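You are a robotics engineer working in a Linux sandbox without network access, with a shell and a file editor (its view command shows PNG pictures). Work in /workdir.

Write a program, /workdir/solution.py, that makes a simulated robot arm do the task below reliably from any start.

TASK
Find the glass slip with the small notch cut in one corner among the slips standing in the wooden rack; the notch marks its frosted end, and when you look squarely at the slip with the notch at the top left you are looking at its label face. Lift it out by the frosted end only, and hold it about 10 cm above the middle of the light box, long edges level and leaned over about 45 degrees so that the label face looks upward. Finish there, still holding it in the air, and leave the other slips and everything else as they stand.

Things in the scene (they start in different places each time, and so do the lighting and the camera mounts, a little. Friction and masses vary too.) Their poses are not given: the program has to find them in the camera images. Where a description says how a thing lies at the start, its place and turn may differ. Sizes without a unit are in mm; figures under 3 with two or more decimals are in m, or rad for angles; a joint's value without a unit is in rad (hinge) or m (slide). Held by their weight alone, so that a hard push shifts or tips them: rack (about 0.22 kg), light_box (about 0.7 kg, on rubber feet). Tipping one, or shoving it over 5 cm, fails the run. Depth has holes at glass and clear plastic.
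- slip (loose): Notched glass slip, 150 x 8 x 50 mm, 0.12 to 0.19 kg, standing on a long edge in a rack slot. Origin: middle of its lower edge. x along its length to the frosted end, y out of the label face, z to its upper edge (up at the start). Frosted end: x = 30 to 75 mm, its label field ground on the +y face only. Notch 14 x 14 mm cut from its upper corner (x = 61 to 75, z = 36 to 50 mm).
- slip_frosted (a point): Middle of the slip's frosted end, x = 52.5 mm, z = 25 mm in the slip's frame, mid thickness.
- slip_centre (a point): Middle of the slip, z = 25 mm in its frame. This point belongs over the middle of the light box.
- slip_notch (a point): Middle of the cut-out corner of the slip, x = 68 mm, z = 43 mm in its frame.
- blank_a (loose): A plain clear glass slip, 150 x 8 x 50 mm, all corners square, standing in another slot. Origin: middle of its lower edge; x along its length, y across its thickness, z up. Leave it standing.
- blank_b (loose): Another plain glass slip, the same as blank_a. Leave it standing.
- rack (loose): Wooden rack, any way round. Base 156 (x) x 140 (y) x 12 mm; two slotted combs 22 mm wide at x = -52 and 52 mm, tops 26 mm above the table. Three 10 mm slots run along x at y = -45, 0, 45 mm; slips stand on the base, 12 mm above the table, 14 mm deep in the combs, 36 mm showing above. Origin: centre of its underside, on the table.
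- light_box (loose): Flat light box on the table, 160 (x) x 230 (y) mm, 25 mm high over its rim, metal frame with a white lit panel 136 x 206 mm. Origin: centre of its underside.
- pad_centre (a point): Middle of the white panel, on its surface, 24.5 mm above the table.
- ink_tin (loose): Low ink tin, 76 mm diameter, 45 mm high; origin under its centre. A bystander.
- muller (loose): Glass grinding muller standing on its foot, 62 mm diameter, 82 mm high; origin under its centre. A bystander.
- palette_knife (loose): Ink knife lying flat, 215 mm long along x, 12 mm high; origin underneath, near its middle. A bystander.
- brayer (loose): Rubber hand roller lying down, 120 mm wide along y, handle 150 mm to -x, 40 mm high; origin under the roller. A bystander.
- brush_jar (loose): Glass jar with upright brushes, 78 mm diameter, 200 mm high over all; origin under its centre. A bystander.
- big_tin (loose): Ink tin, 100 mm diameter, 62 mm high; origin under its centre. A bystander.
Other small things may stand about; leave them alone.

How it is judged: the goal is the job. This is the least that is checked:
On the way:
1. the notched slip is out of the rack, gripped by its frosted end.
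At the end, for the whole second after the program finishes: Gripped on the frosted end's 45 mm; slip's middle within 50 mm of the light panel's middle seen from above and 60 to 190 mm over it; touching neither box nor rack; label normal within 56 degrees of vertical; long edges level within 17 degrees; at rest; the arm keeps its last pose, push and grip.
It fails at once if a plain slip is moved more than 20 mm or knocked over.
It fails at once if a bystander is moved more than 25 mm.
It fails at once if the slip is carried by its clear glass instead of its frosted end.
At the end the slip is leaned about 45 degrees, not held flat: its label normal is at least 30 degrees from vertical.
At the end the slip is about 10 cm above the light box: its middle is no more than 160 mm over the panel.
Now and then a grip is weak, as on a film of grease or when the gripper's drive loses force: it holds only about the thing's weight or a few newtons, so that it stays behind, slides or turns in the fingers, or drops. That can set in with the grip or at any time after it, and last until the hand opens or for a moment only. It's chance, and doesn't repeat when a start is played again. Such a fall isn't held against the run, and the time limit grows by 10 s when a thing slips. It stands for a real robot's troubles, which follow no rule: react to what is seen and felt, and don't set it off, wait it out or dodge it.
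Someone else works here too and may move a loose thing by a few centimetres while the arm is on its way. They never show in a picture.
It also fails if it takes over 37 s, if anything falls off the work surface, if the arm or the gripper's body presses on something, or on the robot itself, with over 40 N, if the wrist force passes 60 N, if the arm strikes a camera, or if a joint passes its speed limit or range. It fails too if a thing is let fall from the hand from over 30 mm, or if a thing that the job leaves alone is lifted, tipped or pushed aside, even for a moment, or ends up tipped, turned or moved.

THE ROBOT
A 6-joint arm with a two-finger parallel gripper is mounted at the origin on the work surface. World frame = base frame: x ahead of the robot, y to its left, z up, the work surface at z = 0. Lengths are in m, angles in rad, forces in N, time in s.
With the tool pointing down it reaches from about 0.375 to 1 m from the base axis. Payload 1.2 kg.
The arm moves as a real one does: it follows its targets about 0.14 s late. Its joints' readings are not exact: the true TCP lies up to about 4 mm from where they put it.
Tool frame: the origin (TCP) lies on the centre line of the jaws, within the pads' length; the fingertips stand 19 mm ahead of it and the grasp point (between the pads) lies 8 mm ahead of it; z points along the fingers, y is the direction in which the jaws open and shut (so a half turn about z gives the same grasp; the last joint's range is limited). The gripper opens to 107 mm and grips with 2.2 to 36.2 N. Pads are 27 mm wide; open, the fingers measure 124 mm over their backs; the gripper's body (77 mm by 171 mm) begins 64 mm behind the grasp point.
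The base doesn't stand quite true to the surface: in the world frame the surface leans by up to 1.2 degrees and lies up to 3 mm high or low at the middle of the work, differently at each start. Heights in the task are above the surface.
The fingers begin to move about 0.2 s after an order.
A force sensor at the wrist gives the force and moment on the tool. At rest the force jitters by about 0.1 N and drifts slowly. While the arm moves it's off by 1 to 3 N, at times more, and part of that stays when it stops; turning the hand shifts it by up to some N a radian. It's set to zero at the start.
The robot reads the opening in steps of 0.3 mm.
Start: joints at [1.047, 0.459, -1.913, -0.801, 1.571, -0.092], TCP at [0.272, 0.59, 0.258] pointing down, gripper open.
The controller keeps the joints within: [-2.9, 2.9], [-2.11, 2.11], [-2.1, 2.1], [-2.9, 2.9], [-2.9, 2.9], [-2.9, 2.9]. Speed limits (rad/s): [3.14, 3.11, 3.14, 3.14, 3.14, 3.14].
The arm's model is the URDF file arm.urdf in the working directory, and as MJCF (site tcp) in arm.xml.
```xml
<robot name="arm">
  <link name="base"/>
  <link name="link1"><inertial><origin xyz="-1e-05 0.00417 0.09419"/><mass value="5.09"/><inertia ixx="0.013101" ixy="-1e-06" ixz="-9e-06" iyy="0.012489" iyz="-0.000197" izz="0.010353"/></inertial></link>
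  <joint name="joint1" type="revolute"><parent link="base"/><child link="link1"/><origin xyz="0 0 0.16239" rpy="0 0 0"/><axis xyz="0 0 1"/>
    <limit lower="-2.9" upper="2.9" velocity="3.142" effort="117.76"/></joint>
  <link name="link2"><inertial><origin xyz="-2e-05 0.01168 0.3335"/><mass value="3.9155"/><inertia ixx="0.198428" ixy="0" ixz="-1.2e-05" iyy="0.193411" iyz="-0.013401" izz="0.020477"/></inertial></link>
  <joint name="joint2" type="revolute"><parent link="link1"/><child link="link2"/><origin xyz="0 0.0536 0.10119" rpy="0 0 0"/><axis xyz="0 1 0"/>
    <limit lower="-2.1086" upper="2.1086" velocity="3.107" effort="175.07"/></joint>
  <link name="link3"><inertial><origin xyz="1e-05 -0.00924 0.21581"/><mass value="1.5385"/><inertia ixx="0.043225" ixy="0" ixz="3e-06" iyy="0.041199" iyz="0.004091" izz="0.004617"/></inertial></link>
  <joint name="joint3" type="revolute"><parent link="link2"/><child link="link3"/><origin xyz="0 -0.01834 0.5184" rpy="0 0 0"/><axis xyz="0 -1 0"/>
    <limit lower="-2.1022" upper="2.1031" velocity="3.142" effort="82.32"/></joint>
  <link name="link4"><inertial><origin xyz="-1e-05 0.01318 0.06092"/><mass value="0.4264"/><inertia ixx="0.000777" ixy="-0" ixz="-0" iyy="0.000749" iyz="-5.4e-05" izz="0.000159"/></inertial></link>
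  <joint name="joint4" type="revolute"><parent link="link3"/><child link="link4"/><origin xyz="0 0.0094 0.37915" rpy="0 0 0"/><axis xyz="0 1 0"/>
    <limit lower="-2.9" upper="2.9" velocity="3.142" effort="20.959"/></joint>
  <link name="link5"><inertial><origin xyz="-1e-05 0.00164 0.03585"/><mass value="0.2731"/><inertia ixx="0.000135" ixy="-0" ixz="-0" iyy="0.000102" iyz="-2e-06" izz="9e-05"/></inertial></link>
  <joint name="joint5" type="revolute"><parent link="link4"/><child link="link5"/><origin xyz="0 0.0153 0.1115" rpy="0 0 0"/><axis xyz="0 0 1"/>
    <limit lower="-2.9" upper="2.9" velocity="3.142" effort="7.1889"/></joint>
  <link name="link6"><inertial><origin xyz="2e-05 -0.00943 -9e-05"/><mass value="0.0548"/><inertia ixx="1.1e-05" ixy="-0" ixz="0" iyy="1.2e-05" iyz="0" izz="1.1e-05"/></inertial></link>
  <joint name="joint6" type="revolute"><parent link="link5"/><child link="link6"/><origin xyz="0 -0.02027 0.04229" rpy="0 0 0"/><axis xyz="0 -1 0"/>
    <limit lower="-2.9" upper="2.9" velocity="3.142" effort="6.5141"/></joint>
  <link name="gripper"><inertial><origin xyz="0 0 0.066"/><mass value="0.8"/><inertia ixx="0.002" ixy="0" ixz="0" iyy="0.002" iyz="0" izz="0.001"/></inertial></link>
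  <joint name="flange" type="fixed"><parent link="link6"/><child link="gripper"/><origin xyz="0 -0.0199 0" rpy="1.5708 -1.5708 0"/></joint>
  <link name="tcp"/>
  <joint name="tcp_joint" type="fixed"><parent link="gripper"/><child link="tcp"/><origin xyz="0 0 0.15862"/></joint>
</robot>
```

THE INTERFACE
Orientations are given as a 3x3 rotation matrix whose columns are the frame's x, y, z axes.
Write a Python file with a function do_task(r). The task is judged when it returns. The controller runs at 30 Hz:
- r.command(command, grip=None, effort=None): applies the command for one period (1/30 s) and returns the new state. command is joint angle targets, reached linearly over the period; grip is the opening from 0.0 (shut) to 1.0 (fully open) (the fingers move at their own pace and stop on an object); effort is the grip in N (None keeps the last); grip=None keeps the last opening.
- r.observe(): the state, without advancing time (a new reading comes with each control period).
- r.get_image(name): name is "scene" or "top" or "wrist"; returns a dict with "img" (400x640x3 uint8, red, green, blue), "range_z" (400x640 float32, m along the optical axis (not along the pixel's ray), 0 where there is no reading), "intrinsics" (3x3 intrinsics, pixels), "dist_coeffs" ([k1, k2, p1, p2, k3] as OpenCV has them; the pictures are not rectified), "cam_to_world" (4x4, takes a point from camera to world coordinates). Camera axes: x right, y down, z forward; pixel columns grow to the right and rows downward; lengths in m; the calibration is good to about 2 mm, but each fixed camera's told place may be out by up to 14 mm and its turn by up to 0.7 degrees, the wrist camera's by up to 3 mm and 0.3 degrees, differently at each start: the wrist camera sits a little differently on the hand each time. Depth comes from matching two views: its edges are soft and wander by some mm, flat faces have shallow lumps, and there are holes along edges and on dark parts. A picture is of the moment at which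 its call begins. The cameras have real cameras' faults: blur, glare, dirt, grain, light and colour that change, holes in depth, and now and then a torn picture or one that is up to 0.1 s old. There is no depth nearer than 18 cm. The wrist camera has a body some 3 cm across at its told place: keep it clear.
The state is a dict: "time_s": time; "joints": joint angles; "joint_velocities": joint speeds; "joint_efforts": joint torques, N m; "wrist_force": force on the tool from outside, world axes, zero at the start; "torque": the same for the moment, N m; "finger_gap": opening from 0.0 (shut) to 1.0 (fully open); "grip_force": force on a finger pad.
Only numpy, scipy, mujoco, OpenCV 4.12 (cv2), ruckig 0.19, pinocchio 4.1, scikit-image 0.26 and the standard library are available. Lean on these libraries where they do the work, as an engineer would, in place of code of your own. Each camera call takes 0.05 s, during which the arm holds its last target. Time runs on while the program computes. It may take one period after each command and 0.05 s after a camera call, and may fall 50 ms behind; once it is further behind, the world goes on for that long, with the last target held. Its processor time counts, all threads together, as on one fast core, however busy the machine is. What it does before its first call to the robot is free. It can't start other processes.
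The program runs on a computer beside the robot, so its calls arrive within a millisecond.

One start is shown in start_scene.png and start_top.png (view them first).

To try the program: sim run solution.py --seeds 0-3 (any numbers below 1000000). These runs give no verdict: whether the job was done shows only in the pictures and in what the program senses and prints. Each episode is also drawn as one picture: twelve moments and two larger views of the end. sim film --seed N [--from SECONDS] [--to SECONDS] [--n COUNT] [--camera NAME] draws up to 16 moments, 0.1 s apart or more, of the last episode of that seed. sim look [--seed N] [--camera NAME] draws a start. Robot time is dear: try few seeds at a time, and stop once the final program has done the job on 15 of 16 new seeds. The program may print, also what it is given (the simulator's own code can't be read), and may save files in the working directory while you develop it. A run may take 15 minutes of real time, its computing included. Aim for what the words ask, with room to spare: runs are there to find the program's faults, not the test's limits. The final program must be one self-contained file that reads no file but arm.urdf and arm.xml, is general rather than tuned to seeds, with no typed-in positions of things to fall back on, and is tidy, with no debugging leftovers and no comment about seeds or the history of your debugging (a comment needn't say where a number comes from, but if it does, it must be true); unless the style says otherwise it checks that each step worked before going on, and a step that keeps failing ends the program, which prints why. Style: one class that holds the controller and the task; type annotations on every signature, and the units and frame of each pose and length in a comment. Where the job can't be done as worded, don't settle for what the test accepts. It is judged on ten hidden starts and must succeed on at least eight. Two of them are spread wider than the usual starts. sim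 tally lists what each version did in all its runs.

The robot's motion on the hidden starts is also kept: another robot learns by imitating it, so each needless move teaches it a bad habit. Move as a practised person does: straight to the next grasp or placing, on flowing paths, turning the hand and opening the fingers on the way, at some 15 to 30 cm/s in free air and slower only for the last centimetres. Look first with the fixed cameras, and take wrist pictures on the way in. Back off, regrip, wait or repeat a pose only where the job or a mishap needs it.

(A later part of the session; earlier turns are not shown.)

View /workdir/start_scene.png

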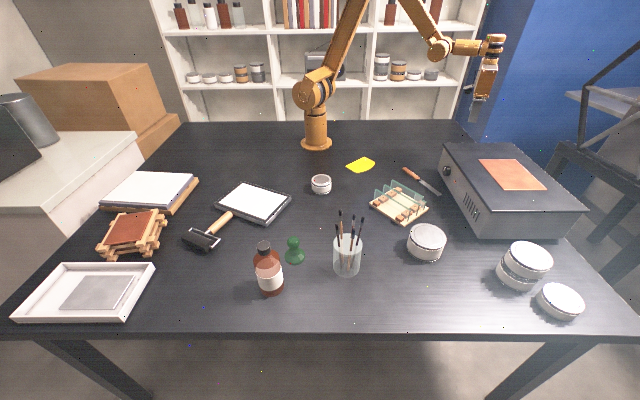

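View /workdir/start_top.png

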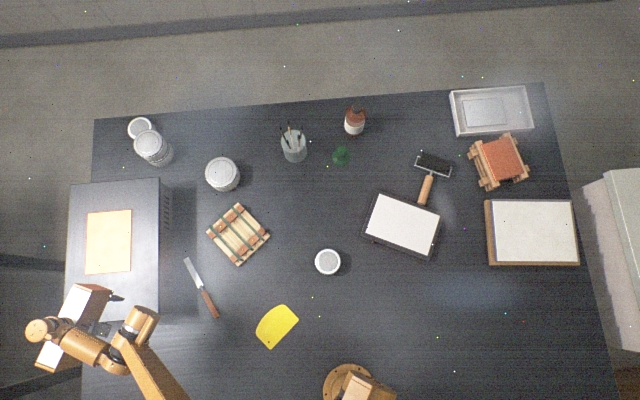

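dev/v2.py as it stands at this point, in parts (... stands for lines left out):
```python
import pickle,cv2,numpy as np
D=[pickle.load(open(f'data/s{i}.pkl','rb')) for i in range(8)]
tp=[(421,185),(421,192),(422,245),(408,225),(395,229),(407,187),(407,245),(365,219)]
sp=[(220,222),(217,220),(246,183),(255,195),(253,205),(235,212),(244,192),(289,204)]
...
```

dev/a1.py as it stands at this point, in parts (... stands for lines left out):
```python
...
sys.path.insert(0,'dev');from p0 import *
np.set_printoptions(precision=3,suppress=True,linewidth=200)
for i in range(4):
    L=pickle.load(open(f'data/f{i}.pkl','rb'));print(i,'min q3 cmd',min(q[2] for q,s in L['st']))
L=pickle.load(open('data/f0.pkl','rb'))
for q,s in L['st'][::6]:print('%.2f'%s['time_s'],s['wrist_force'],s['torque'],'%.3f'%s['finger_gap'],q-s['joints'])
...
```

```bash
cd /workdir; cat > solution.py <<'E'
"""Lift the notched glass slip out of its rack and hold it, leaned over, above the light box.

Glass gives no depth, so each slip shows in a depth picture as a hole shaped like its outline.
The program fits the known shapes to those holes: to find the rack, to tell which corner is
notched, to steer the fingers in, and to watch the slip while it is carried.

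Units are m, rad, s and N; px marks lengths in a picture. A pose is a 4x4 matrix. Frames:
  world  the robot's base frame
  table  the world frame, levelled so that the surface seen in a picture is z = 0
  tool   at the TCP: z along the fingers, y across the jaws, the wrist camera on the +x side
  slip   middle of its lower edge: x to the frosted end, y out of the label face, z up
  rack   middle of its underside: x along the slots, z up
The arm is steered by "stance": the TCP's bearing, radius and height in the world frame, the
pitch of link 4 from the vertical, and joints 5 and 6. Unlike a pose, a stance passes smoothly
from the outstretched wrist to the folded one that is needed near the base.
"""
from functools import lru_cache
from itertools import product
from types import SimpleNamespace
from typing import Any, Callable, Optional, Sequence

import cv2
import mujoco
import numpy as np
import ruckig
from scipy.optimize import least_squares
from scipy.spatial.transform import Rotation
from scipy.special import softmax

Array = np.ndarray
View = SimpleNamespace                # one prepared picture, see SlipTask.prepare
Stroke = tuple[float, float, Array]   # start (s), duration (s), change of stance

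PERIOD = 1 / 30                       # s
PICTURE_TIME = 0.05                   # s
TRAVEL_SPEED = 0.27                   # m/s, TCP
CARRY_SPEED = 0.22                    # m/s, TCP
TURN_SPEED = 1.6                      # rad/s, wrist joints
RAMP = 0.6                            # s, to reach full speed
ELBOW_LIMIT = 2.085                   # rad, joint 3
FOLD_LIMIT = 2.52                     # rad, joint 4: the folded wrist still clears the forearm
SPIN_LIMIT = 2.86                     # rad, joint 6
ACROSS, UP, WRIST = np.array([[1., 1, 0, 0, 0, 0], [0, 0, 1, 0, 0, 0], [0, 0, 0, 1, 1, 1]])

JAW_SPAN = 0.107                      # m, fully open
ENTRY_GAP = 0.034                     # m, puts each finger midway between two slips
GRIP_FORCE = 34.0                     # N
PAD_HALF_WIDTH = 0.0135               # m, tool x
FINGER_THICKNESS = 0.0085             # m, tool y
GRASP_POINT, FINGERTIP = 0.008, 0.019  # m, tool z
STEREO_BASE = 0.06                    # m, camera x: the second eye, which the fingers also block

HALF_LENGTH, HALF_THICKNESS, WIDTH, NOTCH = 0.075, 0.004, 0.05, 0.014  # m, slip frame
GRIP_X, TIP_Z = 0.051, 0.021          # m, slip frame: middle of the pads; lowest fingertip
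SLOTS = (-0.045, 0.0, 0.045)          # m, rack y
RACK_FLOOR = 0.012                    # m, rack z
CORNERS = tuple(product(range(3), (-1, 1)))  # where the notch may be: slot, sign of rack x
# Boxes are (low corner, high corner), m, in the frame of the thing named.
COMBS = np.array([[[x - 0.013, -0.072, 0], [x + 0.013, 0.072, 0.028]] for x in (-0.052, 0.052)])
SLIP_BOX = np.array([[-HALF_LENGTH, -HALF_THICKNESS, 0], [HALF_LENGTH, HALF_THICKNESS, WIDTH]])
RACK_GLASS = np.array([SLIP_BOX + [0, y, RACK_FLOOR] for y in SLOTS])
LIGHT_BOX = np.array([[[-0.08, -0.115, 0.018], [0.08, 0.115, 0.025]]])
PANEL_HEIGHT = 0.0245                 # m, table z
SHOW_HEIGHT = 0.103                   # m, the slip's middle over the panel
SHOW_LEAN = np.pi / 4                 # rad
HOVER, ENTRY = 0.11, 0.042            # m, above the grasp: to look; fingertips just over the slips
SURE = 0.999                          # belief in one corner that is needed to go for it
MAP_CELL, MAP_HALF = 0.01, 1.2        # m, world x and y: cell and half side of the height map


class SlipTask:
    """Perception, motion control and the steps of the job."""

    def __init__(self) -> None:
        self.model = mujoco.MjModel.from_xml_path("arm.xml")
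        self.data = mujoco.MjData(self.model)
        link = [self.model.body(f"link{i}").pos for i in range(1, 7)]
        # Lengths along the arm, m; `offset` is the wrist's distance from the arm's plane.
        self.shoulder, self.upper_arm, self.forearm = link[0][2] + link[1][2], link[2][2], link[3][2]
        self.wrist_link = link[4][2] + link[5][2]
        self.offset = sum(p[1] for p in link[:5])
        self.hand = self.model.site("tcp").pos[2] - link[5][1] - self.model.body("gripper").pos[1]

        self.robot: Any = None
        self.state: dict[str, Any] = {}
        self.clock = 0.0                      # s, time along the strokes
        self.origin = np.zeros(6)             # stance that the strokes add to
        self.strokes: list[Stroke] = []
        self.opening = JAW_SPAN               # m, ordered
        self.effort = GRIP_FORCE              # N, ordered

        self.lenses: dict[str, tuple[Array, Array, Array]] = {}
        self.mount = np.eye(4)                # wrist camera in the tool frame
        self.table = np.eye(4)                # table in the world frame
        self.heights = np.zeros((0, 0))       # m over the table, on the world grid
        self.box = np.zeros(3)                # light box: x, y, yaw in the table frame
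        self.rack = np.zeros(3)               # rack: x, y, yaw in the table frame
        self.slides = np.zeros((6, 3))        # m, rack x of each slip, for each of CORNERS
        self.evidence = np.zeros(6)           # log likelihood of each of CORNERS
        self.sightings: list[Array] = []      # slip in the world frame, for each of CORNERS
        self.held = np.eye(4)                 # slip in the tool frame

    # ---------------------------------------------------------------- geometry

    @staticmethod
    def pose(position: Sequence[float] = (0, 0, 0), axes: str = "Z", angles: Any = 0.0) -> Array:
        """Pose(s) from a position (m) and Euler angles (rad), in the position's frame."""
        turn = Rotation.from_euler(axes, angles).as_matrix()
        pose = np.zeros(turn.shape[:-2] + (4, 4))
        pose[..., :3, :3], pose[..., :3, 3], pose[..., 3, 3] = turn, position, 1
        return pose

    @staticmethod
    def planar(place: Array) -> Array:
        """Pose in the table frame of a thing that stands at x, y (m), yaw (rad)."""
        c, s = np.cos(place[2]), np.sin(place[2])
        return np.array([[c, -s, 0, place[0]], [s, c, 0, place[1]], [0, 0, 1, 0], [0, 0, 0, 1]])

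    @staticmethod
    def apply(pose: Array, points: Array) -> Array:
        """Points (m) taken from the frame of the pose(s) to their parent frame."""
        return points @ pose[..., :3, :3].swapaxes(-1, -2) + pose[..., None, :3, 3]

    @staticmethod
    def wrap(angle: Any) -> Any:
        """The same angle (rad) between -pi and pi."""
        return (angle + np.pi) % (2 * np.pi) - np.pi

    @staticmethod
    def crosses(eye: Array, points: Array, boxes: Array, beyond: bool = True) -> Array:
        """Whether the sight line to (or on beyond) each point meets a box; m, all in one frame."""
        scale = 1 / ((points - eye).T + 1e-12)
        low, high = ((boxes[:, k] - eye)[..., None] * scale for k in (0, 1))
        enter, leave = np.minimum(low, high).max(1), np.maximum(low, high).min(1)
        return ((enter < leave) & (leave > 0) & (beyond | (enter < 1))).any(0)

    @staticmethod
    @lru_cache(maxsize=None)
    def slip_shape(end: int) -> tuple[Array, Array, Array]:
        """Edge points, the piece of edge each stands for, and the solid boxes (m, slip frame)
        of a slip notched at the +x (1) or -x (-1) end, or plain (0)."""
        a, b, h = HALF_LENGTH, HALF_THICKNESS, WIDTH
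        cut = [(a, h - NOTCH), (a - NOTCH, h - NOTCH), (a - NOTCH, h)] if end else [(a, h)]
        flip = np.array([end or 1, 1, 1])
        face = np.array([(x, b, z) for x, z in [(-a, h), (-a, 0), (a, 0)] + cut]) * flip
        back = face * [1, -1, 1]
        points, pieces = [], []
        for start, stop in zip(np.vstack([face, back, face]),
                               np.vstack([np.roll(face, 1, 0), np.roll(back, 1, 0), back])):
            count = max(4, int(np.linalg.norm(stop - start) / 0.005))
            points.append(start + np.outer(np.arange(count) + 0.5, stop - start) / count)
            pieces.append(np.tile((stop - start) / count, (count, 1)))
        solid = np.array([[[-a, -b, 0], [x, b, z]] for x, z in cut[::2]]) * flip
        return np.vstack(points), np.vstack(pieces), np.sort(solid, 1) + [[2e-5], [-2e-5]]

    # -------------------------------------------------------------- kinematics

    def tool_pose(self) -> Array:
        """The tool in the world frame, by the joints' readings."""
        self.data.qpos[:] = self.state["joints"]
        mujoco.mj_kinematics(self.model, self.data)
        pose, site = np.eye(4), self.data.site("tcp")
        pose[:3, :3], pose[:3, 3] = site.xmat.reshape(3, 3), site.xpos
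        return pose

    def stance_for(self, tool: Array, folded: Any) -> Array:
        """Stance(s) for tool pose(s) in the world frame, with the wrist folded or outstretched."""
        x, y, z, position = (tool[..., :3, k] for k in range(4))
        wx, wy, _ = (position - self.hand * z).T
        base = np.arctan2(wy, wx) - np.arcsin(self.offset / np.maximum(np.hypot(wx, wy), 0.1))
        c, s, sign = np.cos(base), np.sin(base), np.where(folded, -1, 1)
        out, side = c * z[..., 0] + s * z[..., 1], c * z[..., 1] - s * z[..., 0]
        pitch = np.pi - sign * np.pi / 2 - np.arctan2(out, -z[..., 2])
        link = np.stack([c * np.sin(pitch), s * np.sin(pitch), np.cos(pitch)], -1)
        spin = np.arctan2(-(y * link).sum(-1), (x * link).sum(-1))
        px, py, pz = position.T
        return np.stack([np.arctan2(py, px), np.hypot(px, py), pz, pitch,
                         sign * np.arccos(np.clip(-side, -1, 1)), spin], -1)

    def joints_for(self, stance: Array) -> Array:
        """Joint angles (rad) of stance(s), whatever the joints' ranges."""
        bearing, radius, height, pitch, roll, spin = stance.T
        side, drop = self.offset - self.hand * np.cos(roll), self.hand * np.sin(roll)
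        reach = np.sqrt(np.maximum(radius ** 2 - side ** 2, 1e-6))
        out = reach - self.wrist_link * np.sin(pitch) - drop * np.cos(pitch)
        up = height - self.shoulder - self.wrist_link * np.cos(pitch) + drop * np.sin(pitch)
        a, b = self.upper_arm, self.forearm
        elbow = np.arccos(np.clip((out ** 2 + up ** 2 - a * a - b * b) / (2 * a * b), -1, 1))
        shoulder = np.arctan2(out, up) - np.arctan2(b * np.sin(elbow), a + b * np.cos(elbow))
        return np.stack([bearing - np.arctan2(side, reach), shoulder, -elbow,
                         pitch - shoulder - elbow, roll, spin], -1)

    def pose_of(self, stance: Array) -> Array:
        """Tool pose(s) in the world frame of stance(s)."""
        bearing, radius, height, pitch, roll, spin = stance.T
        position = np.stack([radius * np.cos(bearing), radius * np.sin(bearing), height], -1)
        link5 = self.pose(position, "ZYZ", np.stack([self.joints_for(stance)[..., 0], pitch, roll], -1))
        return link5 @ self.pose(axes="XZ", angles=np.stack([0 * spin, spin], -1) + np.pi / 2)

    def margin(self, stance: Array, give: float = 0.0) -> Array:
        """Distance (rad) of stance(s) from the nearest joint limit. In free air the folded
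        wrist may `give` by so much (rad): see `tick`."""
        q = self.joints_for(stance).T
        return np.min([ELBOW_LIMIT + q[2], -q[2] - 0.3, FOLD_LIMIT + give - abs(q[3]),
                       2.6 - abs(q[4]), SPIN_LIMIT - abs(q[5])], 0)

    def clearance(self, stances: Array, holding: bool) -> Array:
        """Height (m) of the wrist, hand, camera and any held slip over what stands below."""
        half = FINGER_THICKNESS + (WIDTH if holding else JAW_SPAN) / 2
        points = [*product((-0.04, 0.04), np.linspace(-0.087, 0.087, 5), (-0.16, -0.11, -0.055)),
                  *product((-0.014, 0.014), (-half, half), (-0.02, FINGERTIP)),
                  *(self.mount[:3, 3] + list(product((-0.02, 0.02), repeat=3)))]  # m, tool frame
        if holding:
            edges = product(np.linspace(-HALF_LENGTH, HALF_LENGTH, 5), (0,), (0, WIDTH))
            points += list(self.apply(self.held, np.array(list(edges))))
        tools = self.pose_of(stances)
        base, pitch = self.joints_for(stances)[:, 0], stances[:, 3]
        link = np.stack([np.cos(base) * np.sin(pitch), np.sin(base) * np.sin(pitch), np.cos(pitch)], -1)
        wrist = (self.apply(tools, np.array([[0, 0, -self.hand]])) - [0, 0, 0.05]
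                 - np.linspace(0, self.wrist_link, 4)[:, None] * link[:, None])
        world = np.concatenate([self.apply(tools, np.array(points)), wrist], 1)
        over_table = (world - self.table[:3, 3]) @ self.table[:3, 2]
        return (over_table - self.heights[self.cells(world)]).min(1)

    @staticmethod
    def cells(points: Array) -> tuple[Array, Array]:
        """Height map indices under points (m, world frame)."""
        index = (np.clip(points[..., :2], -MAP_HALF, MAP_HALF - MAP_CELL) + MAP_HALF) / MAP_CELL
        return np.rint(index[..., 0]).astype(int), np.rint(index[..., 1]).astype(int)

    # ------------------------------------------------------------------ motion

    @staticmethod
    @lru_cache(maxsize=None)
    def time_law(duration: float) -> Array:
        """Jerk-limited progress from 0 to 1, sampled evenly over a stroke of this duration (s)."""
        ramp = min(RAMP, duration / 2)
        speed = 1 / (duration - ramp)
        order, path = ruckig.InputParameter(1), ruckig.Trajectory(1)
        order.current_position, order.target_position = [0.0], [1.0]
        order.max_velocity, order.max_acceleration = [speed], [2 * speed / ramp]
        order.max_jerk = [4 * speed / ramp ** 2]
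        ruckig.Ruckig(1).calculate(order, path)
        return np.array([path.at_time(t)[0][0] for t in np.linspace(0, path.duration, 200)])

    def follow(self, origin: Array, strokes: list[Stroke], times: Any) -> Array:
        """Stance(s) at the time(s) (s). Strokes add up, so overlapping ones blend into a curve."""
        stance = origin + np.zeros(np.shape(times) + (1,))
        for start, duration, change in strokes:
            law = self.time_law(round(duration, 1))
            done = np.interp((times - start) / duration, np.linspace(0, 1, len(law)), law)
            stance = stance + np.multiply.outer(done, change)
        return stance

    def goal(self) -> Array:
        """The stance at which the strokes end."""
        return self.origin + sum(change for _, _, change in self.strokes)

    def launch(self, strokes: list[Stroke]) -> float:
        """Add strokes timed from now; returns the clock (s) at their end."""
        self.strokes += [(self.clock + start, duration, change) for start, duration, change in strokes]
        return self.clock + max(start + duration for start, duration, _ in strokes)

    def duration(self, change: Array, speed: float) -> float:
        """Time (s) for a change of stance, with the TCP at no more than `speed` (m/s)."""
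        radius = self.goal()[1] + change[1] / 2
        cruise = max(np.linalg.norm(change[:3] * [radius, 1, 1]) / speed,
                     abs(change[3:]).max() / TURN_SPEED)
        return float(cruise + RAMP if cruise > RAMP else max(0.3, 2 * np.sqrt(cruise * RAMP)))

    def steer(self, stance: Array, speed: float = CARRY_SPEED, until: float = 0.0) -> float:
        """Bend the motion to end at a stance, no sooner than the clock (s) `until`; returns when."""
        change = stance - self.goal()
        return self.launch([(0.0, max(self.duration(change, speed), until - self.clock), change)])

    def halt(self) -> None:
        """Replace all strokes by a short smooth stop."""
        now, soon = self.follow(self.origin, self.strokes, self.clock + np.array([0, PERIOD]))
        change = (soon - now) / PERIOD * 0.15
        self.origin, self.strokes = now - change / 2, [(self.clock - 0.15, 0.3, change)]

    def tick(self, lead: float = 0.0) -> None:
        """Run one control period, aiming `lead` (s) further along the strokes."""
        self.clock += PERIOD
        self.origin = self.origin + sum(c for t, d, c in self.strokes if t + d <= self.clock)
        self.strokes = [(t, d, c) for t, d, c in self.strokes if t + d > self.clock]
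        stance = self.follow(self.origin, self.strokes, self.clock + lead)
        for _ in range(3):  # tilt the hand a little rather than fold the wrist too far
            stance[3] -= 0.7 * max(0.0, self.joints_for(stance)[3] - FOLD_LIMIT)
        self.state = self.robot.command(self.joints_for(stance), self.opening / JAW_SPAN, self.effort)

    def run_until(self, clock: float) -> None:
        """Keep moving until the clock (s) is reached."""
        while self.clock < clock:
            self.tick()

    def gap(self) -> float:
        """Distance (m) between the pads."""
        return self.state["finger_gap"] * JAW_SPAN

    # ---------------------------------------------------------------- pictures

    def look(self, name: str) -> View:
        """Take a picture on the move; the target held meanwhile is that of its mid time."""
        self.tick(PICTURE_TIME / 2)
        picture = self.robot.get_image(name)
        self.clock += PICTURE_TIME
        return self.prepare(name, picture)

    def prepare(self, name: str, picture: dict[str, Any]) -> View:
        """Undistort a depth picture and find the surface in it. The view has: `lens` (px);
        `edge`, the signed distance to a hole's rim (px, negative inside); `table` and `tool`
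        (world frame); `camera` and the half-size `cloud` (m, table frame); `gap` (m)."""
        lens, depth = np.array(picture["intrinsics"]), picture["range_z"]
        if name not in self.lenses:
            maps = cv2.initUndistortRectifyMap(lens, np.array(picture["dist_coeffs"]), None, lens,
                                               depth.shape[::-1], cv2.CV_32FC1)
            v, u = np.mgrid[:depth.shape[0]:2, :depth.shape[1]:2]
            self.lenses[name] = (*maps, np.dstack([u, v, np.ones_like(u)]) @ np.linalg.inv(lens).T)
        map_u, map_v, rays = self.lenses[name]
        holes = cv2.morphologyEx((depth == 0).astype(np.uint8), cv2.MORPH_OPEN,
                                 cv2.getStructuringElement(cv2.MORPH_CROSS, (3, 3)))
        if name != "wrist":  # from afar a slip may be only two pixels wide
            holes |= cv2.medianBlur((depth == 0).astype(np.uint8), 3) & (depth == 0)
        edge = (cv2.distanceTransform(1 - holes, cv2.DIST_L2, 5)
                - cv2.distanceTransform(holes, cv2.DIST_L2, 5) + holes - np.float32(0.5))
        edge = cv2.remap(cv2.GaussianBlur(edge, (3, 3), 0.5), map_u, map_v, cv2.INTER_LINEAR,
                         borderMode=cv2.BORDER_REPLICATE)
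        depth = cv2.remap(depth, map_u, map_v, cv2.INTER_NEAREST)[::2, ::2, None]
        tool = self.tool_pose()
        camera = tool @ self.mount if name == "wrist" else np.array(picture["cam_to_world"])
        cloud = rays * np.where(depth > 0, depth, np.nan)
        table = self.find_surface(self.apply(camera, cloud[::4, ::4].reshape(-1, 3)), name == "wrist")
        camera = np.linalg.inv(table) @ camera
        return View(name=name, lens=lens, edge=edge, table=table, tool=tool, camera=camera,
                    cloud=self.apply(camera, cloud), gap=self.gap())

    def find_surface(self, points: Array, close: bool) -> Array:
        """The table in the world frame: the lowest broad plane among points (m, world frame)."""
        off = (points - self.table[:3, 3]) @ self.table[:3, 2]
        near = abs(off) < 0.05
        if near.sum() < 200:
            return self.table
        rows, z = np.c_[points[near, :2], np.ones(near.sum())], points[near, 2]
        off = off[near] - np.percentile(off[near], 15 if close else 40)
        for band in (0.005, 0.003, 0.002, 0.002) if close else (0.025, 0.012, 0.006, 0.005):
            plane = np.linalg.lstsq(rows[abs(off) < band], z[abs(off) < band], rcond=None)[0]
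            off = z - rows @ plane
        return self.pose((0, 0, plane[2]), "XY", np.arctan([plane[1], -plane[0]]))

    def project(self, view: View, points: Array) -> Array:
        """Pixels (px) of points (m, table frame)."""
        seen = (points - view.camera[:3, 3]) @ (view.camera[:3, :3] @ view.lens.T)
        return (seen[..., :2] / np.maximum(seen[..., 2:], 1e-3)).astype(np.float32)

    @staticmethod
    def sample(image: Array, pixels: Array) -> Array:
        """An image's values at a list or grid of pixels (px)."""
        grid = pixels.reshape(-1, pixels.shape[-2], 2)
        return cv2.remap(image, grid, None, cv2.INTER_LINEAR,
                         borderMode=cv2.BORDER_REPLICATE).reshape(pixels.shape[:-1])

    def visible(self, view: View, points: Array) -> Array:
        """Which points (m, table frame) are in the picture and out of the hand's blind patch."""
        pixels = self.project(view, points)
        seen = ((pixels > (14, 8)) & (pixels < np.array(view.edge.shape[::-1]) - (14, 8))).all(-1)
        if view.name != "wrist":
            return seen
        inner, outer = view.gap / 2 - 0.0015, view.gap / 2 + FINGER_THICKNESS + 0.002
        hand = np.array([[[-0.015, inner, -0.06], [0.015, outer, FINGERTIP + 0.001]],
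                         [[-0.015, -outer, -0.06], [0.015, -inner, FINGERTIP + 0.001]],
                         [[-0.04, -0.15, -0.06], [0.018, 0.15, -0.044]]])  # m, tool frame
        eye = view.camera[:3, 3]
        ground = eye + (points - eye) * eye[2] / np.maximum(eye[2] - points[:, 2:], 0.01)
        to_tool = self.mount @ np.linalg.inv(view.camera)
        for shift in np.linspace(0, STEREO_BASE, 5):
            seen &= ~self.crosses(self.mount[:3, 3] + shift * self.mount[:3, 0],
                                  self.apply(to_tool, ground), hand)
        return seen

    def fit(self, view: View, place: Callable[[Array], Array], weights: Array, start: Array,
            spread: Array) -> tuple[Array, float, Array]:
        """Move an outline onto the rims of the holes. `place` turns parameters into points
        (m, table frame); the parameters are expected within `spread` of `start`. Returns the
        parameters, their cost, and each point's miss (px)."""
        root, steps = np.sqrt(weights), np.float32([[0, 0], [.5, 0], [-.5, 0], [0, .5], [0, -.5]])
        first = self.project(view, place(start))
        motion = np.stack([(self.project(view, place(start + 0.1 * step)) - first) / 0.1
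                           for step in np.diag(spread)], -1)

        def misses(x: Array) -> Array:
            return self.sample(view.edge, (first + motion @ x).astype(np.float32) + steps[:, None])

        def residuals(x: Array) -> Array:
            miss = misses(x)[0]
            return np.r_[root * miss / np.sqrt(1 + miss ** 2 / 4), x]

        def jacobian(x: Array) -> Array:
            miss, right, left, down, up = misses(x)[..., None]
            slope = (right - left) * motion[:, 0] + (down - up) * motion[:, 1]
            return np.r_[root[:, None] * slope / (1 + miss ** 2 / 4) ** 1.5, np.eye(len(x))]

        best = least_squares(residuals, np.zeros(len(start)), jacobian, ftol=1e-3, max_nfev=15)
        return start + best.x * spread, best.cost, misses(best.x)[0]

    def search(self, view: View, image: Array, boxes: Array, centre: Array, reach: float,
               yaws: Array, cell: float) -> tuple[Array, float]:
        """Slide the silhouette of boxes over an image that is 1 on the thing, -1 off it and 0
        where unknown, within `reach` (m) of `centre` in steps of `cell` (m). Returns the best
        x, y, yaw (table frame) and its score, at most 1."""
        level, half = boxes[..., 2].mean(), abs(boxes[..., :2]).max((0, 1)) + 0.02
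        size = int(np.hypot(*half) / cell)
        steps = np.arange(-size - int(reach / cell), size + int(reach / cell) + 1) * cell
        x, y = np.meshgrid(centre[0] + steps, centre[1] + steps, indexing="ij")
        grid = np.dstack([x, y, np.full_like(x, level)])
        flat = self.sample(image, self.project(view, grid) * (len(image) / len(view.edge)))
        flat *= self.visible(view, grid.reshape(-1, 3)).reshape(x.shape)
        middle = slice(len(steps) // 2 - size, len(steps) // 2 + size + 1)
        best = (np.zeros(3), -np.inf)
        for yaw in yaws:
            to_thing = np.linalg.inv(self.planar([*centre[:2], yaw]))
            local = self.apply(to_thing, grid[middle, middle].reshape(-1, 3))
            on = self.crosses((to_thing @ view.camera)[:3, 3], local, boxes)
            off = ~on & (abs(local[:, :2]) < half).all(1)
            template = (on / on.sum() - off / max(off.sum(), on.sum() / 2)).astype(np.float32)
            scores = cv2.matchTemplate(flat, template.reshape(2 * size + 1, -1) / 2, cv2.TM_CCORR)
            _, score, _, (j, i) = cv2.minMaxLoc(scores)
            if score > best[1]:
                best = (np.array([*grid[i + size, j + size, :2], yaw]), score)
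        return best

    def outline(self, view: View, pose: Array, points: Array, pieces: Array,
                glass: Array) -> tuple[Array, Array]:
        """Which edge points lie on the visible rim of the glass, and the weight of each in a
        fit. Points, pieces and glass boxes (m) are in the frame of `pose` (table frame)."""
        eye = (np.linalg.inv(pose) @ view.camera)[:3, 3]
        placed = self.apply(pose, points)
        rim = ~self.crosses(eye, points, glass)
        rim[rim] = self.visible(view, placed[rim])
        lengths = self.project(view, self.apply(pose, points + pieces)) - self.project(view, placed)
        return rim, np.linalg.norm(lengths, axis=1) * (0.5 if view.name == "wrist" else 2.0)

    # -------------------------------------------------------------- perception

    def calibrate_wrist(self) -> None:
        """Correct the wrist camera's told place on the hand by where it sees the open fingers."""
        picture = self.robot.get_image("wrist")
        self.mount = np.linalg.inv(self.tool_pose()) @ np.array(picture["cam_to_world"])
        view = self.prepare("wrist", picture)
        x, y, z, back = PAD_HALF_WIDTH, view.gap / 2, FINGERTIP, view.gap / 2 + FINGER_THICKNESS
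        edges = [((x, -y, z), (-x, -y, z)), ((-x, -y, z), (-x, -y, 0)), ((x, -y, z), (x, -back, z)),
                 ((x, y, z), (x, back, z)), ((x, back, z), (x, back, 0))]  # m, tool frame
        points = np.vstack([np.linspace(a, b, 14)[3:-2] for a, b in edges])
        tool = np.linalg.inv(view.table) @ view.tool

        def place(shift: Array) -> Array:
            return self.apply(tool, points - shift)

        spread = np.array([0.002, 0.002, 0.0015])
        tries = [self.fit(view, place, np.ones(len(points)), np.array([dx, dy, 0]), spread)
                 for dx, dy in product((-0.0015, 0.0015), repeat=2)]
        shift, _, miss = tries[int(np.argmin([cost for _, cost, _ in tries]))]
        if np.mean(abs(miss) < 1.5) > 0.7 and abs(shift).max() < 0.006:
            self.mount[:3, 3] += shift

    def fit_rack(self, view: View, rack: Array, corner: int) -> tuple[Array, float, float]:
        """Fit the three slips, notched at one of CORNERS, from a rack at x, y, yaw (table frame).
        Returns the rack's x, y, yaw and the slips' shifts along and across their slots (m), the
        log likelihood, and the share of the worst slip's outline that was found."""
        slot, end = CORNERS[corner]
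        shapes = [self.slip_shape(end * (k == slot)) for k in range(3)]
        seats = np.c_[self.slides[corner], SLOTS, np.full(3, RACK_FLOOR)]
        points, glass = (np.vstack([s[k] + seat for s, seat in zip(shapes, seats)]) for k in (0, 2))
        owner = np.repeat(range(3), [len(s[0]) for s in shapes])
        pose = self.planar(rack)
        rim, weights = self.outline(view, pose, points, np.vstack([s[1] for s in shapes]), glass)
        rim &= ~self.crosses((np.linalg.inv(pose) @ view.camera)[:3, 3], points, COMBS, False)
        points, owner, weights = points[rim], owner[rim], weights[rim]
        start = np.r_[rack, self.slides[corner], np.zeros(3)]
        if len(points) < 20:
            return start, 0.0, 0.0

        def place(x: Array) -> Array:
            shifts = np.stack([x[3:6] - start[3:6], x[6:], np.zeros(3)], 1)
            return self.apply(self.planar(x), points + shifts[owner])

        slide = 0.001 if self.sightings else 0.0025
        spread = np.r_[0.01, 0.01, 0.004 if self.sightings else 0.03, [slide] * 3, [0.0005] * 3]
        found, cost, miss = self.fit(view, place, weights, start, spread)
        shares = [np.mean(abs(miss[owner == k]) < 1.5) for k in range(3) if (owner == k).sum() > 5]
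        return found, 0.1 * weights.sum() - cost, min(shares) if len(shares) > 1 else 0.0

    def read_rack(self, view: View) -> bool:
        """Update the rack's place and the belief about its notch; False if it isn't made out."""
        corner = int(self.evidence.argmax())
        found, _, share = self.fit_rack(view, self.rack, corner)
        if share < 0.8 or not self.sightings:
            self.tick()
            turns = np.linspace(-0.24, 0.24, 9) if view.name == "wrist" else np.zeros(1)
            found, _ = self.search(view, np.clip(-2 * view.edge, -1, 1), RACK_GLASS, self.rack,
                                   0.07 if view.name == "wrist" else 0.05, self.rack[2] + turns, 0.003)
            self.tick()
            for _ in range(2):
                found, _, share = self.fit_rack(view, found[:3], corner)
        if share < 0.55:
            return False
        fits = []
        for k in range(len(CORNERS)):
            if k % 3 == 0 and self.strokes:
                self.tick()
            fits.append(self.fit_rack(view, found[:3], k))
        found, likelihood, shares = (np.array(column) for column in zip(*fits))
        if shares.max() < 0.7:
            return False
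        self.evidence += np.maximum(likelihood - likelihood.max(), -20 if view.name == "wrist" else -10)
        if view.name != "scene":
            self.rack = found[self.evidence.argmax(), :3]
        if view.name == "wrist":
            self.slides, self.table = found[:, 3:6], view.table
            self.sightings.append(np.array([self.seated(x, k) for k, x in enumerate(found)]))
        return True

    def seated(self, fit: Array, corner: int) -> Array:
        """The notched slip in the world frame, from the parameters of `fit_rack`."""
        slot, end = CORNERS[corner]
        seat = self.pose((fit[3 + slot], SLOTS[slot] + fit[6 + slot], RACK_FLOOR), "Z", np.pi * (end < 0))
        return self.table @ self.planar(fit) @ seat

    def slip_in_rack(self) -> Array:
        """Best estimate of the notched slip in the world frame. The median of the last three
        sightings discards a stale or torn picture."""
        corner = int(self.evidence.argmax())
        if not self.sightings:
            return self.seated(np.r_[self.rack, np.zeros(6)], corner)
        recent = np.array(self.sightings[-3:] if len(self.sightings) > 2 else self.sightings[-1:])
        pose = np.median(recent[:, corner], 0)
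        pose[:3, :3] = Rotation.from_matrix(pose[:3, :3]).as_matrix()
        return pose

    def find_box(self, view: View, centre: Array, reach: float, yaws: Array,
                 cell: float) -> tuple[Array, float]:
        """The light box as a plateau of its size and height; arguments and result as `search`."""
        height = view.cloud[..., 2]
        image = (abs(height - PANEL_HEIGHT) < 0.009).astype(np.float32) - (height < 0.013)
        return self.search(view, image, LIGHT_BOX, centre, reach, yaws, cell)

    def map_heights(self, views: list[View]) -> None:
        """Map what stands on the table, grown sideways by the fixed cameras' error."""
        steps = np.arange(-MAP_HALF, MAP_HALF - MAP_CELL / 2, MAP_CELL)
        x, y = np.meshgrid(steps, steps, indexing="ij")
        grid = np.dstack([x, y, np.full_like(x, 0.02)])
        glass = np.all([self.sample(v.edge, self.project(v, grid)) < -1 for v in views], 0)
        heights = np.where(glass, 0.09, 0.0)
        on_rack = (abs(self.apply(np.linalg.inv(self.planar(self.rack)), grid)[..., :2]) - (0.078, 0.05)).max(-1)
        heights[on_rack < 0.04] = 0.0
        heights[on_rack < 0] = RACK_FLOOR + WIDTH
        for view in views:
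            points = view.cloud[(view.cloud[..., 2] > 0.01) & (view.cloud[..., 2] < 0.21)]
            np.maximum.at(heights, self.cells(points), points[:, 2])
        self.heights = cv2.dilate(heights, cv2.getStructuringElement(cv2.MORPH_ELLIPSE, (5, 5)))

    def survey(self) -> None:
        """Find the rack, the light box and the obstacles with the fixed cameras."""
        ahead = np.array([0.5, 0.0])  # m, table frame: middle of the arm's reach
        for _ in range(3):
            top, scene = self.look("top"), self.look("scene")
            self.table = top.table
            self.rack, score = self.search(top, np.clip(-2 * top.edge, -1, 1), RACK_GLASS, ahead,
                                           0.55, np.arange(0, np.pi, np.pi / 30), 0.005)
            box, _ = self.find_box(top, ahead, 0.55, np.arange(0, np.pi, np.pi / 12), 0.012)
            self.box, box_score = self.find_box(top, box, 0.02, box[2] + np.linspace(-0.15, 0.15, 7), 0.004)
            if score > 0.35 and box_score > 0.5 and self.read_rack(top):
                self.read_rack(scene)
                self.map_heights([top, scene])
                return
        raise RuntimeError("the fixed cameras do not show the rack and the light box")

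    # ---------------------------------------------------------------- planning

    def grasp_stance(self, slip: Array, style: Array) -> Array:
        """Stance(s) that pinch the frosted end of a standing slip (world frame). A style is:
        wrist folded (0 or 1), turn about the fingers (0 or pi), tilt in the slip's plane (rad)."""
        folded, turn, tilt = style.T
        height = TIP_Z + (FINGERTIP - GRASP_POINT) * np.cos(tilt) + PAD_HALF_WIDTH * abs(np.sin(tilt))
        pinch = self.pose(np.stack([GRIP_X - 0.005 * tilt, 0 * tilt, height], -1), "YZ",
                          np.stack([np.pi + tilt, turn], -1))
        return self.stance_for(slip @ pinch @ self.pose((0, 0, -GRASP_POINT)), folded)

    def choose_style(self, slip: Array, room: float) -> Array:
        """The grasp style with the least turning and tilt that keeps, if it can, `room` (rad)
        to the joint limits."""
        tilts = np.radians(np.arange(-30, 31, 5))
        styles = np.array(list(product((0, 1), (0, np.pi), tilts)))
        stances = self.grasp_stance(slip, styles)
        margin = np.minimum(self.margin(stances), self.margin(stances + 0.03 * UP))
        cost = (abs(stances - self.goal())[:, 3:] @ (0.2, 0.2, 0.3) + 3 * abs(styles[:, 2])
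                + 1.0 * (styles[:, 1] > 0) + 25 * np.maximum(0, room - margin) + 10 * (margin < 0))
        if margin[cost.argmin()] < -0.03:
            raise RuntimeError("the frosted end is out of reach")
        return styles[cost.argmin()]

    def plan_travel(self, target: Array) -> list[Stroke]:
        """Strokes that turn the empty hand early and come down as soon as the way is clear."""
        start = self.goal()
        change = target - start
        turning = self.duration(change * WRIST, TRAVEL_SPEED)
        total = max(self.duration(change * (ACROSS + UP), TRAVEL_SPEED), turning + 0.6)
        plans, scores = [], []
        for rise, late in product((0.0, 0.06), (0.5, 0.7, 0.85)):
            plans.append([(0.0, total, change * ACROSS), (0.0, max(turning, 0.7 * total), change * WRIST),
                          (0.0, total / 2, rise * UP),
                          (late * total, max((1 - late) * total + 0.2, 1.0), (change - rise) * UP)])
            path = self.follow(start, plans[-1], np.linspace(0, total + 1, 30))
            scores.append(min(self.clearance(path, False).min(), 0.04))
            if scores[-1] == 0.04:
                break
        return plans[int(np.argmax(scores))]

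    def show_stances(self, yaws: Array) -> Array:
        """Stances that show the held slip over the light box, its length at these yaws (rad)."""
        middle = self.pose((*self.box[:2], PANEL_HEIGHT + SHOW_HEIGHT), "ZX",
                           np.c_[yaws, np.full(len(yaws), SHOW_LEAN)])
        tools = self.table @ middle @ self.pose((0, 0, -WIDTH / 2)) @ np.linalg.inv(self.held)
        return self.stance_for(tools, self.goal()[4] < 0)

    def plan_carry(self) -> tuple[list[Stroke], float]:
        """Strokes that draw the slip straight up and swing it over the light box with the least
        turning that is clear and within reach; and the slip's final yaw (rad, table frame)."""
        start, yaws = self.goal(), np.arange(0, 2 * np.pi, np.pi / 24)
        targets = self.show_stances(yaws)
        margin = self.margin(targets)
        cost = (np.linalg.norm((targets - start)[:, 3:], axis=1) + 10 * np.maximum(0, 0.2 - margin)
                + 60 * np.maximum(0, 0.05 - self.clearance(targets, True)))
        options = sorted((cost[k] + 12 * arc, k, arc) for k in np.flatnonzero(margin > 0.03)
                         for arc in (0.01, 0.04, 0.08, 0.14))
        for _, k, arc in options:
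            change = targets[k] - start
            lift, swing = max(change[2], 0.08) + arc, self.duration(change, CARRY_SPEED)
            lifting = 1.2 + 3 * lift
            strokes = [(0.0, lifting, lift * UP), (0.55 * lifting, swing, change * (ACROSS + WRIST)),
                       (0.55 * lifting + 0.4 * swing, 0.6 * swing, (change - lift) * UP)]
            path = self.follow(start, strokes, np.linspace(0.7 * lifting, 0.55 * lifting + swing, 24))
            if self.margin(path, 0.15).min() > 0 and self.clearance(path, True).min() > 0.02:
                return strokes, yaws[k]
        raise RuntimeError("there is no clear way to the light box")

    # ------------------------------------------------------------------- steps

    def sure(self) -> bool:
        """Whether the pictures so far settle which corner is notched."""
        return softmax(self.evidence).max() > SURE

    def rack_in_sight(self) -> bool:
        """Whether the wrist camera points at the rack, and steadily enough for a picture."""
        camera = self.tool_pose() @ self.mount
        x, y, z = (np.array([*self.rack[:2], 0.04]) - camera[:3, 3]) @ camera[:3, :3]
        return abs(x) < 0.5 * z and -0.4 * z < y < 0.6 * z and abs(self.state["joint_velocities"][3:]).max() < 0.9

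    def reach_into_rack(self) -> None:
        """Bring the open fingers around the frosted end, steering by wrist pictures on the way."""
        slip = self.slip_in_rack()
        style = self.choose_style(slip, 0.1)
        height = HOVER
        arrival = self.launch(self.plan_travel(self.grasp_stance(slip, style) + height * UP))
        while True:
            if self.rack_in_sight() and self.read_rack(self.look("wrist")):
                slip = self.slip_in_rack()
                grasp = self.grasp_stance(slip, style)
                if self.margin(grasp) < 0.01 or abs(grasp - self.goal())[5] > 1:
                    style = self.choose_style(slip, 0.04)
                    grasp = self.grasp_stance(slip, style)
                big = np.linalg.norm((grasp + height * UP - self.goal())[:3]) > 0.02
                end = self.steer(grasp + height * UP)
                if big:
                    arrival = max(arrival, end)
            self.tick()
            if self.clock > arrival + 2:
                raise RuntimeError("the notch is not made out")
            if height == HOVER and self.clock > arrival - 0.6 and self.sure() and self.sightings:
                height, self.opening = ENTRY, ENTRY_GAP
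                arrival = self.launch([(0.0, 1.1, (ENTRY - HOVER) * UP)])
            elif height == ENTRY and self.clock > arrival - 0.45:
                break
        self.run_until(self.launch([(0.0, 1.0, -ENTRY * UP)]))

    def pinch(self) -> None:
        self.opening = 0.0
        self.run_until(self.clock + 0.6)

    def run(self, robot: Any) -> None:
        self.robot, self.state = robot, robot.observe()
        self.origin = self.stance_for(self.tool_pose(), self.state["joints"][4] < 0)
        self.calibrate_wrist()
        self.survey()
        self.reach_into_rack()
        self.pinch()
        self.held = np.linalg.inv(self.pose_of(self.goal())) @ self.slip_in_rack()
        self.look("wrist"); self.look("scene"); self.look("top")
        end = self.launch(self.plan_carry()[0])
        while self.clock < end + 0.5:
            self.look("wrist")
            self.run_until(self.clock + 0.15)
        self.look("scene"); self.look("top")


def do_task(r: Any) -> None:
    """Entry point."""
    cv2.setNumThreads(1)
    try:
        SlipTask().run(r)
    except RuntimeError as reason:
        print(f"Stopped: {reason}.")
E
cat > dev/off.py <<'E'
import sys,pickle,time,numpy as np,cv2
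sys.path.insert(0,'.');import solution as S
cv2.setNumThreads(1);np.set_printoptions(precision=3,suppress=True,linewidth=200)
class R:
    def __init__(s,d):s.d=d
    def observe(s):return s.d['state']
    def command(s,*a):return s.d['state']
    def get_image(s,n):return s.d[n][0]
for i in range(8):
    d=pickle.load(open(f'data/s{i}.pkl','rb'));t=S.SlipTask();t.robot=R(d);t.state=d['state']
    t.origin=t.stance_for(t.tool_pose(),False)
    if i==0:
        print(t.joints_for(t.origin)-d['state']['joints'],abs(t.pose_of(t.origin)-t.tool_pose()).max())
        t.state=dict(joints=np.array([.3,.7,-1.5,2.,-1.1,2.]));u=t.stance_for(t.tool_pose(),True);print(t.joints_for(u),abs(t.pose_of(u)-t.tool_pose()).max());t.state=d['state']
    rr=t.read_rack
    def spy(v):
        e=t.evidence.copy();t0=time.time();ok=rr(v);print('   ',v.name,ok,t.evidence-e,t.rack,'%.0fms'%((time.time()-t0)*1e3),*((t.slides[t.evidence.argmax()]*1e3,t.sightings[-1][t.evidence.argmax()][:3,3]*1e3,t.table[:2,2]) if t.sightings else ()));return ok
    t.read_rack=spy
    t0=time.time();t.calibrate_wrist();t1=time.time();print(i,'mount',t.mount[:3,3]*1e3-[72.3,16.3,-138.4]);t.survey();print('   box',t.box,S.softmax(t.evidence),t1-t0,time.time()-t1)
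    sl=t.slip_in_rack();st=t.choose_style(sl,.1);g=t.grasp_stance(sl,st);print('   style',st,g[1],t.joints_for(g))
    if i<4:
        for n,s,c in pickle.load(open(f'data/f{i}.pkl','rb'))['im'][3:]:
            t.state=s;t0=time.time();v=t.prepare(n,c);spy(v)
E
OMP_NUM_THREADS=1 OPENBLAS_NUM_THREADS=1 python dev/off.py
```

```text
[-0. -0.  0.  0.  0.  0.] 7.771561172376096e-16
[ 0.3  0.7 -1.5  2.  -1.1  2. ] 5.551115123125783e-16
0 mount [ 1.571 -0.917  1.305]
    top True [-7.707 -9.05  -7.742 -6.582 -5.652  0.   ] [ 0.625 -0.288  0.76 ] 28ms
    scene True [-4.84  -5.035 -6.792 -5.85  -6.084  0.   ] [ 0.625 -0.288  0.76 ] 30ms
   box [0.536 0.172 0.   ] [0. 0. 0. 0. 0. 1.] 0.036234140396118164 0.16632628440856934
   style [0. 0. 0.] 0.6687551662818502 [-0.43   0.843 -1.958 -1.223  1.582  1.951]
    wrist False [0. 0. 0. 0. 0. 0.] [ 0.625 -0.288  0.76 ] 56ms
    wrist True [-15.531 -20.    -15.272 -20.    -15.031   0.   ] [ 0.617 -0.286  0.769] 77ms [-1.735 -1.082  2.813] [ 587.421 -252.125    6.038] [ 0.008 -0.019]
    wrist True [-18.119 -20.    -17.196 -20.    -16.558   0.   ] [ 0.617 -0.286  0.766] 21ms [-1.76  -1.147  2.903] [ 588.    -251.844    6.396] [ 0.008 -0.019]
    wrist True [ -0.153 -20.     -1.14  -16.302   0.     -4.15 ] [ 0.617 -0.286  0.766] 21ms [-1.6   -1.105  2.702] [ 587.884 -251.618    6.853] [ 0.007 -0.019]
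    wrist True [-11.434 -20.    -13.449 -20.    -20.      0.   ] [ 0.621 -0.294  0.765] 80ms [-1.924 -0.988  2.909] [ 591.584 -259.35     2.574] [ 0.007 -0.02 ]
    wrist True [-20. -20. -20. -20. -20.   0.] [ 0.618 -0.286  0.769] 79ms [-1.698 -1.192  2.885] [ 588.339 -251.373    7.356] [ 0.006 -0.02 ]
    wrist True [-20. -20. -20. -20. -20.   0.] [ 0.618 -0.286  0.769] 22ms [-1.997 -1.131  3.124] [ 588.348 -251.418    3.993] [ 0.007 -0.02 ]
    wrist True [-20. -20. -20. -20. -20.   0.] [ 0.618 -0.286  0.771] 24ms [-1.867 -1.214  3.076] [ 588.46 -251.6     4.65] [ 0.006 -0.02 ]
    wrist True [-20. -20. -20. -20. -20.   0.] [ 0.618 -0.286  0.769] 20ms [-1.807 -1.245  3.048] [ 588.571 -251.684    7.536] [ 0.007 -0.019]
    wrist True [-20. -20. -20. -20. -20.   0.] [ 0.618 -0.286  0.769] 22ms [-1.851 -1.092  2.941] [ 588.426 -251.743    7.503] [ 0.007 -0.02 ]
    wrist True [-20. -20. -20. -20. -20.   0.] [ 0.618 -0.286  0.769] 19ms [-1.774 -1.196  2.967] [ 588.514 -251.683    7.499] [ 0.006 -0.02 ]
1 mount [1.355 2.052 0.573]
    top True [-2.673 -2.82  -3.336  0.    -3.914 -2.126] [ 0.586 -0.263  2.821] 30ms
    scene True [-10. -10. -10.   0. -10. -10.] [ 0.586 -0.263  2.821] 26ms
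   box [0.456 0.16  0.15 ] [0. 0. 0. 1. 0. 0.] 0.01467132568359375 0.14965176582336426
   style [ 0.     0.    -0.349] 0.5931568219157425 [-0.51   0.785 -1.944 -0.794  1.505 -0.177]
    wrist True [-18.117  -0.333 -20.      0.     -0.083  -0.121] [ 0.592 -0.28   2.813] 82ms [-0.727 -1.584  2.311] [ 593.777 -280.132    6.686] [ 0.023 -0.005]
    wrist True [-20.     -1.112 -20.      0.    -20.     -7.666] [ 0.592 -0.28   2.814] 23ms [-0.598 -1.649  2.247] [ 594.087 -280.181    7.057] [ 0.023 -0.006]
    wrist True [-20.      0.    -20.     -1.165 -20.    -20.   ] [ 0.593 -0.28   2.813] 23ms [-0.611 -1.983  2.594] [ 594.705 -280.441    7.372] [ 0.022 -0.006]
    wrist True [-17.294 -20.    -18.762   0.    -20.    -20.   ] [ 0.593 -0.28   2.813] 22ms [-0.562 -1.672  2.232] [ 594.222 -280.439    7.635] [ 0.022 -0.007]
    wrist True [ -9.394 -20.     -6.682   0.    -16.109  -7.716] [ 0.592 -0.28   2.813] 23ms [-1.074 -0.89   1.964] [ 593.213 -280.144    7.886] [ 0.021 -0.007]
    wrist True [-17.509 -17.375  -4.583  -0.857 -20.      0.   ] [ 0.592 -0.28   2.813] 26ms [-1.277 -0.247  1.525] [ 592.751 -279.833    8.125] [ 0.021 -0.007]
    wrist True [-20.    -20.    -18.925  -7.556 -20.      0.   ] [ 0.593 -0.28   2.813] 28ms [-1.504 -0.277  1.79 ] [ 593.125 -280.088    8.142] [ 0.021 -0.007]
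    wrist True [-20.      0.    -15.851  -6.078 -20.     -2.08 ] [ 0.593 -0.28   2.813] 23ms [-1.511 -0.348  1.872] [ 593.332 -280.349    8.104] [ 0.021 -0.007]
    wrist True [-20.     -0.553  -8.852  -1.032 -20.      0.   ] [ 0.593 -0.28   2.813] 24ms [-1.514 -0.434  1.969] [ 593.514 -280.452    8.058] [ 0.021 -0.007]
    wrist True [-20.     -2.756 -14.556   0.    -20.     -0.602] [ 0.594 -0.281  2.813] 23ms [-1.552 -0.529  2.106] [ 594.131 -280.749    8.03 ] [ 0.021 -0.007]
    wrist True [-20.     -4.287 -15.803  -3.539 -20.      0.   ] [ 0.593 -0.28   2.812] 25ms [-1.352 -0.556  1.937] [ 593.589 -280.515    8.096] [ 0.021 -0.007]
2 mount [ 2.354 -0.438 -0.502]
    top True [-6.383 -4.99   0.    -2.83  -6.583 -3.372] [ 0.412 -0.266  1.36 ] 31ms
    scene True [-10. -10.   0. -10. -10. -10.] [ 0.412 -0.266  1.36 ] 26ms
   box [0.572 0.068 2.668] [0. 0. 1. 0. 0. 0.] 0.014266252517700195 0.14822864532470703
   style [1. 0. 0.] 0.5112975181357052 [-0.793  0.987 -1.504  2.226 -1.589  0.988]
    wrist False [0. 0. 0. 0. 0. 0.] [ 0.412 -0.266  1.36 ] 54ms
    wrist False [0. 0. 0. 0. 0. 0.] [ 0.412 -0.266  1.36 ] 55ms
    wrist False [0. 0. 0. 0. 0. 0.] [ 0.412 -0.266  1.36 ] 60ms
    wrist True [-17.396 -13.313   0.     -0.258  -0.425  -0.425] [ 0.399 -0.265  1.354] 78ms [ 0.356 -0.35  -0.   ] [ 398.721 -265.774    4.567] [ 0.001 -0.023]
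    wrist True [-20.    -17.617   0.    -17.036 -17.036 -17.031] [ 0.399 -0.266  1.352] 21ms [ 0.255 -0.802  0.551] [ 399.084 -266.818    4.912] [ 0.    -0.024]
    wrist True [-20.    -16.983   0.    -16.567 -16.941 -16.925] [ 0.4   -0.266  1.352] 20ms [ 0.031 -1.015  0.988] [ 399.483 -266.87     4.93 ] [-0.001 -0.023]
    wrist True [-20.    -15.693   0.    -15.729 -15.267 -15.243] [ 0.4   -0.266  1.351] 22ms [ 0.049 -1.033  0.988] [ 399.667 -267.198    5.007] [-0.001 -0.024]
    wrist True [-14.945   0.     -0.408  -0.329  -0.42   -0.351] [ 0.4   -0.266  1.356] 20ms [-0.216 -0.766  0.988] [ 399.762 -266.988    5.088] [-0.001 -0.024]
    wrist False [0. 0. 0. 0. 0. 0.] [ 0.4   -0.266  1.356] 57ms [-0.216 -0.766  0.988] [ 399.762 -266.988    5.088] [-0.001 -0.024]
    wrist False [0. 0. 0. 0. 0. 0.] [ 0.4   -0.266  1.356] 56ms [-0.216 -0.766  0.988] [ 399.762 -266.988    5.088] [-0.001 -0.024]
    wrist False [0. 0. 0. 0. 0. 0.] [ 0.4   -0.266  1.356] 57ms [-0.216 -0.766  0.988] [ 399.762 -266.988    5.088] [-0.001 -0.024]
3 mount [-0.153 -0.062  1.559]
    top True [-5.31  -5.945 -3.428  0.    -5.543 -4.076] [ 0.484 -0.222  0.517] 30ms
    scene True [-2.195 -2.299 -2.096  0.    -1.964 -2.964] [ 0.484 -0.222  0.517] 28ms
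   box [0.556 0.12  0.05 ] [0.001 0.    0.004 0.994 0.001 0.001] 0.013613224029541016 0.1485600471496582
   style [1. 0. 0.] 0.5625521073279529 [-0.466  1.039 -1.337  2.319 -1.577 -0.983]
    wrist False [0. 0. 0. 0. 0. 0.] [ 0.484 -0.222  0.517] 51ms
    wrist False [0. 0. 0. 0. 0. 0.] [ 0.484 -0.222  0.517] 52ms
    wrist True [-1.287 -6.751 -1.315  0.    -1.303 -2.281] [ 0.47  -0.227  0.496] 76ms [ 0.883 -1.632  0.748] [ 468.547 -227.799   -3.491] [ 0.003 -0.009]
    wrist True [-0.48  -4.935 -0.536  0.    -0.616 -2.026] [ 0.477 -0.214  0.507] 78ms [ 1.246 -1.798  0.551] [ 474.897 -214.654   -1.264] [-0.007 -0.015]
    wrist True [-10.422 -14.144  -9.785   0.    -10.026 -20.   ] [ 0.482 -0.208  0.515] 77ms [ 0.87  -1.837  0.966] [ 479.691 -209.407    2.207] [-0.015 -0.014]
    wrist True [-20. -20. -20.   0. -20. -20.] [ 0.482 -0.208  0.511] 21ms [ 1.01  -1.743  0.731] [ 479.886 -209.198    2.547] [-0.015 -0.014]
    wrist True [-20. -20. -20.   0. -20. -20.] [ 0.484 -0.21   0.512] 20ms [ 1.307 -1.887  0.575] [ 482.234 -210.97    -3.227] [-0.018 -0.012]
    wrist True [ -0.126 -20.     -0.009  -1.559  -0.054   0.   ] [ 0.482 -0.209  0.512] 21ms [ 1.114 -1.694  0.575] [ 480.06  -209.571    2.897] [-0.015 -0.014]
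    wrist True [ -0.304 -20.     -0.002  -0.059  -0.01    0.   ] [ 0.482 -0.209  0.508] 22ms [ 1.115 -1.695  0.575] [ 480.514 -209.822    1.328] [-0.016 -0.014]
    wrist True [ -0.312 -20.      0.     -0.022  -0.015  -0.009] [ 0.482 -0.208  0.507] 21ms [ 1.027 -1.607  0.575] [ 480.356 -209.436    2.903] [-0.015 -0.014]
    wrist True [ -0.335 -20.     -0.021  -0.01    0.     -0.025] [ 0.482 -0.209  0.511] 18ms [ 1.025 -1.606  0.575] [ 480.268 -209.65     3.015] [-0.014 -0.014]
4 mount [-0.597 -0.19  -1.621]
    top True [-1.813 -1.257  0.    -1.073 -1.647 -1.281] [ 0.494 -0.18   2.402] 27ms
    scene True [  0.     -8.611  -0.043  -6.937 -10.     -9.08 ] [ 0.494 -0.18   2.402] 25ms
   box [0.524 0.232 0.1  ] [0.145 0.    0.854 0.    0.    0.   ] 0.013510465621948242 0.14237642288208008
   style [1. 0. 0.] 0.5733856533575192 [-0.484  1.079 -1.272  2.373 -1.561  0.256]
5 mount [-2.111 -0.695 -1.242]
    top True [-4.791 -3.516 -4.808 -5.045  0.    -2.627] [ 0.584 -0.245  1.786] 30ms
    scene True [-10. -10. -10. -10.   0. -10.] [ 0.584 -0.245  1.786] 25ms
   box [0.544 0.332 0.   ] [0. 0. 0. 0. 1. 0.] 0.013928651809692383 0.1462876796722412
   style [0.    0.    0.175] 0.6308851180277825 [-0.642  0.824 -1.993 -1.101  1.698 -2.438]
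6 mount [ 0.285 -0.865  2.284]
    top True [-4.281 -3.12  -3.542  0.    -2.139 -2.423] [ 0.438 -0.235  1.199] 28ms
    scene True [-8.125  0.    -6.052 -0.169 -6.03  -7.485] [ 0.438 -0.235  1.199] 25ms
   box [0.456 0.276 0.524] [0.   0.05 0.   0.95 0.   0.  ] 0.01624321937561035 0.14619016647338867
   style [1. 0. 0.] 0.4934608375546991 [-0.506  0.959 -1.56   2.203 -1.56  -1.705]
7 mount [0.172 0.688 1.036]
    top True [-2.95  -2.886  0.    -1.045 -1.728 -2.512] [ 0.528 -0.08   1.42 ] 35ms
    scene True [-10.     -9.2     0.     -9.285 -10.    -10.   ] [ 0.528 -0.08   1.42 ] 27ms
   box [0.572 0.268 0.312] [0. 0. 1. 0. 0. 0.] 0.013750791549682617 0.15375280380249023
   style [1. 0. 0.] 0.5353109010530432 [-0.369  1.012 -1.433  2.256 -1.591  1.353]
```

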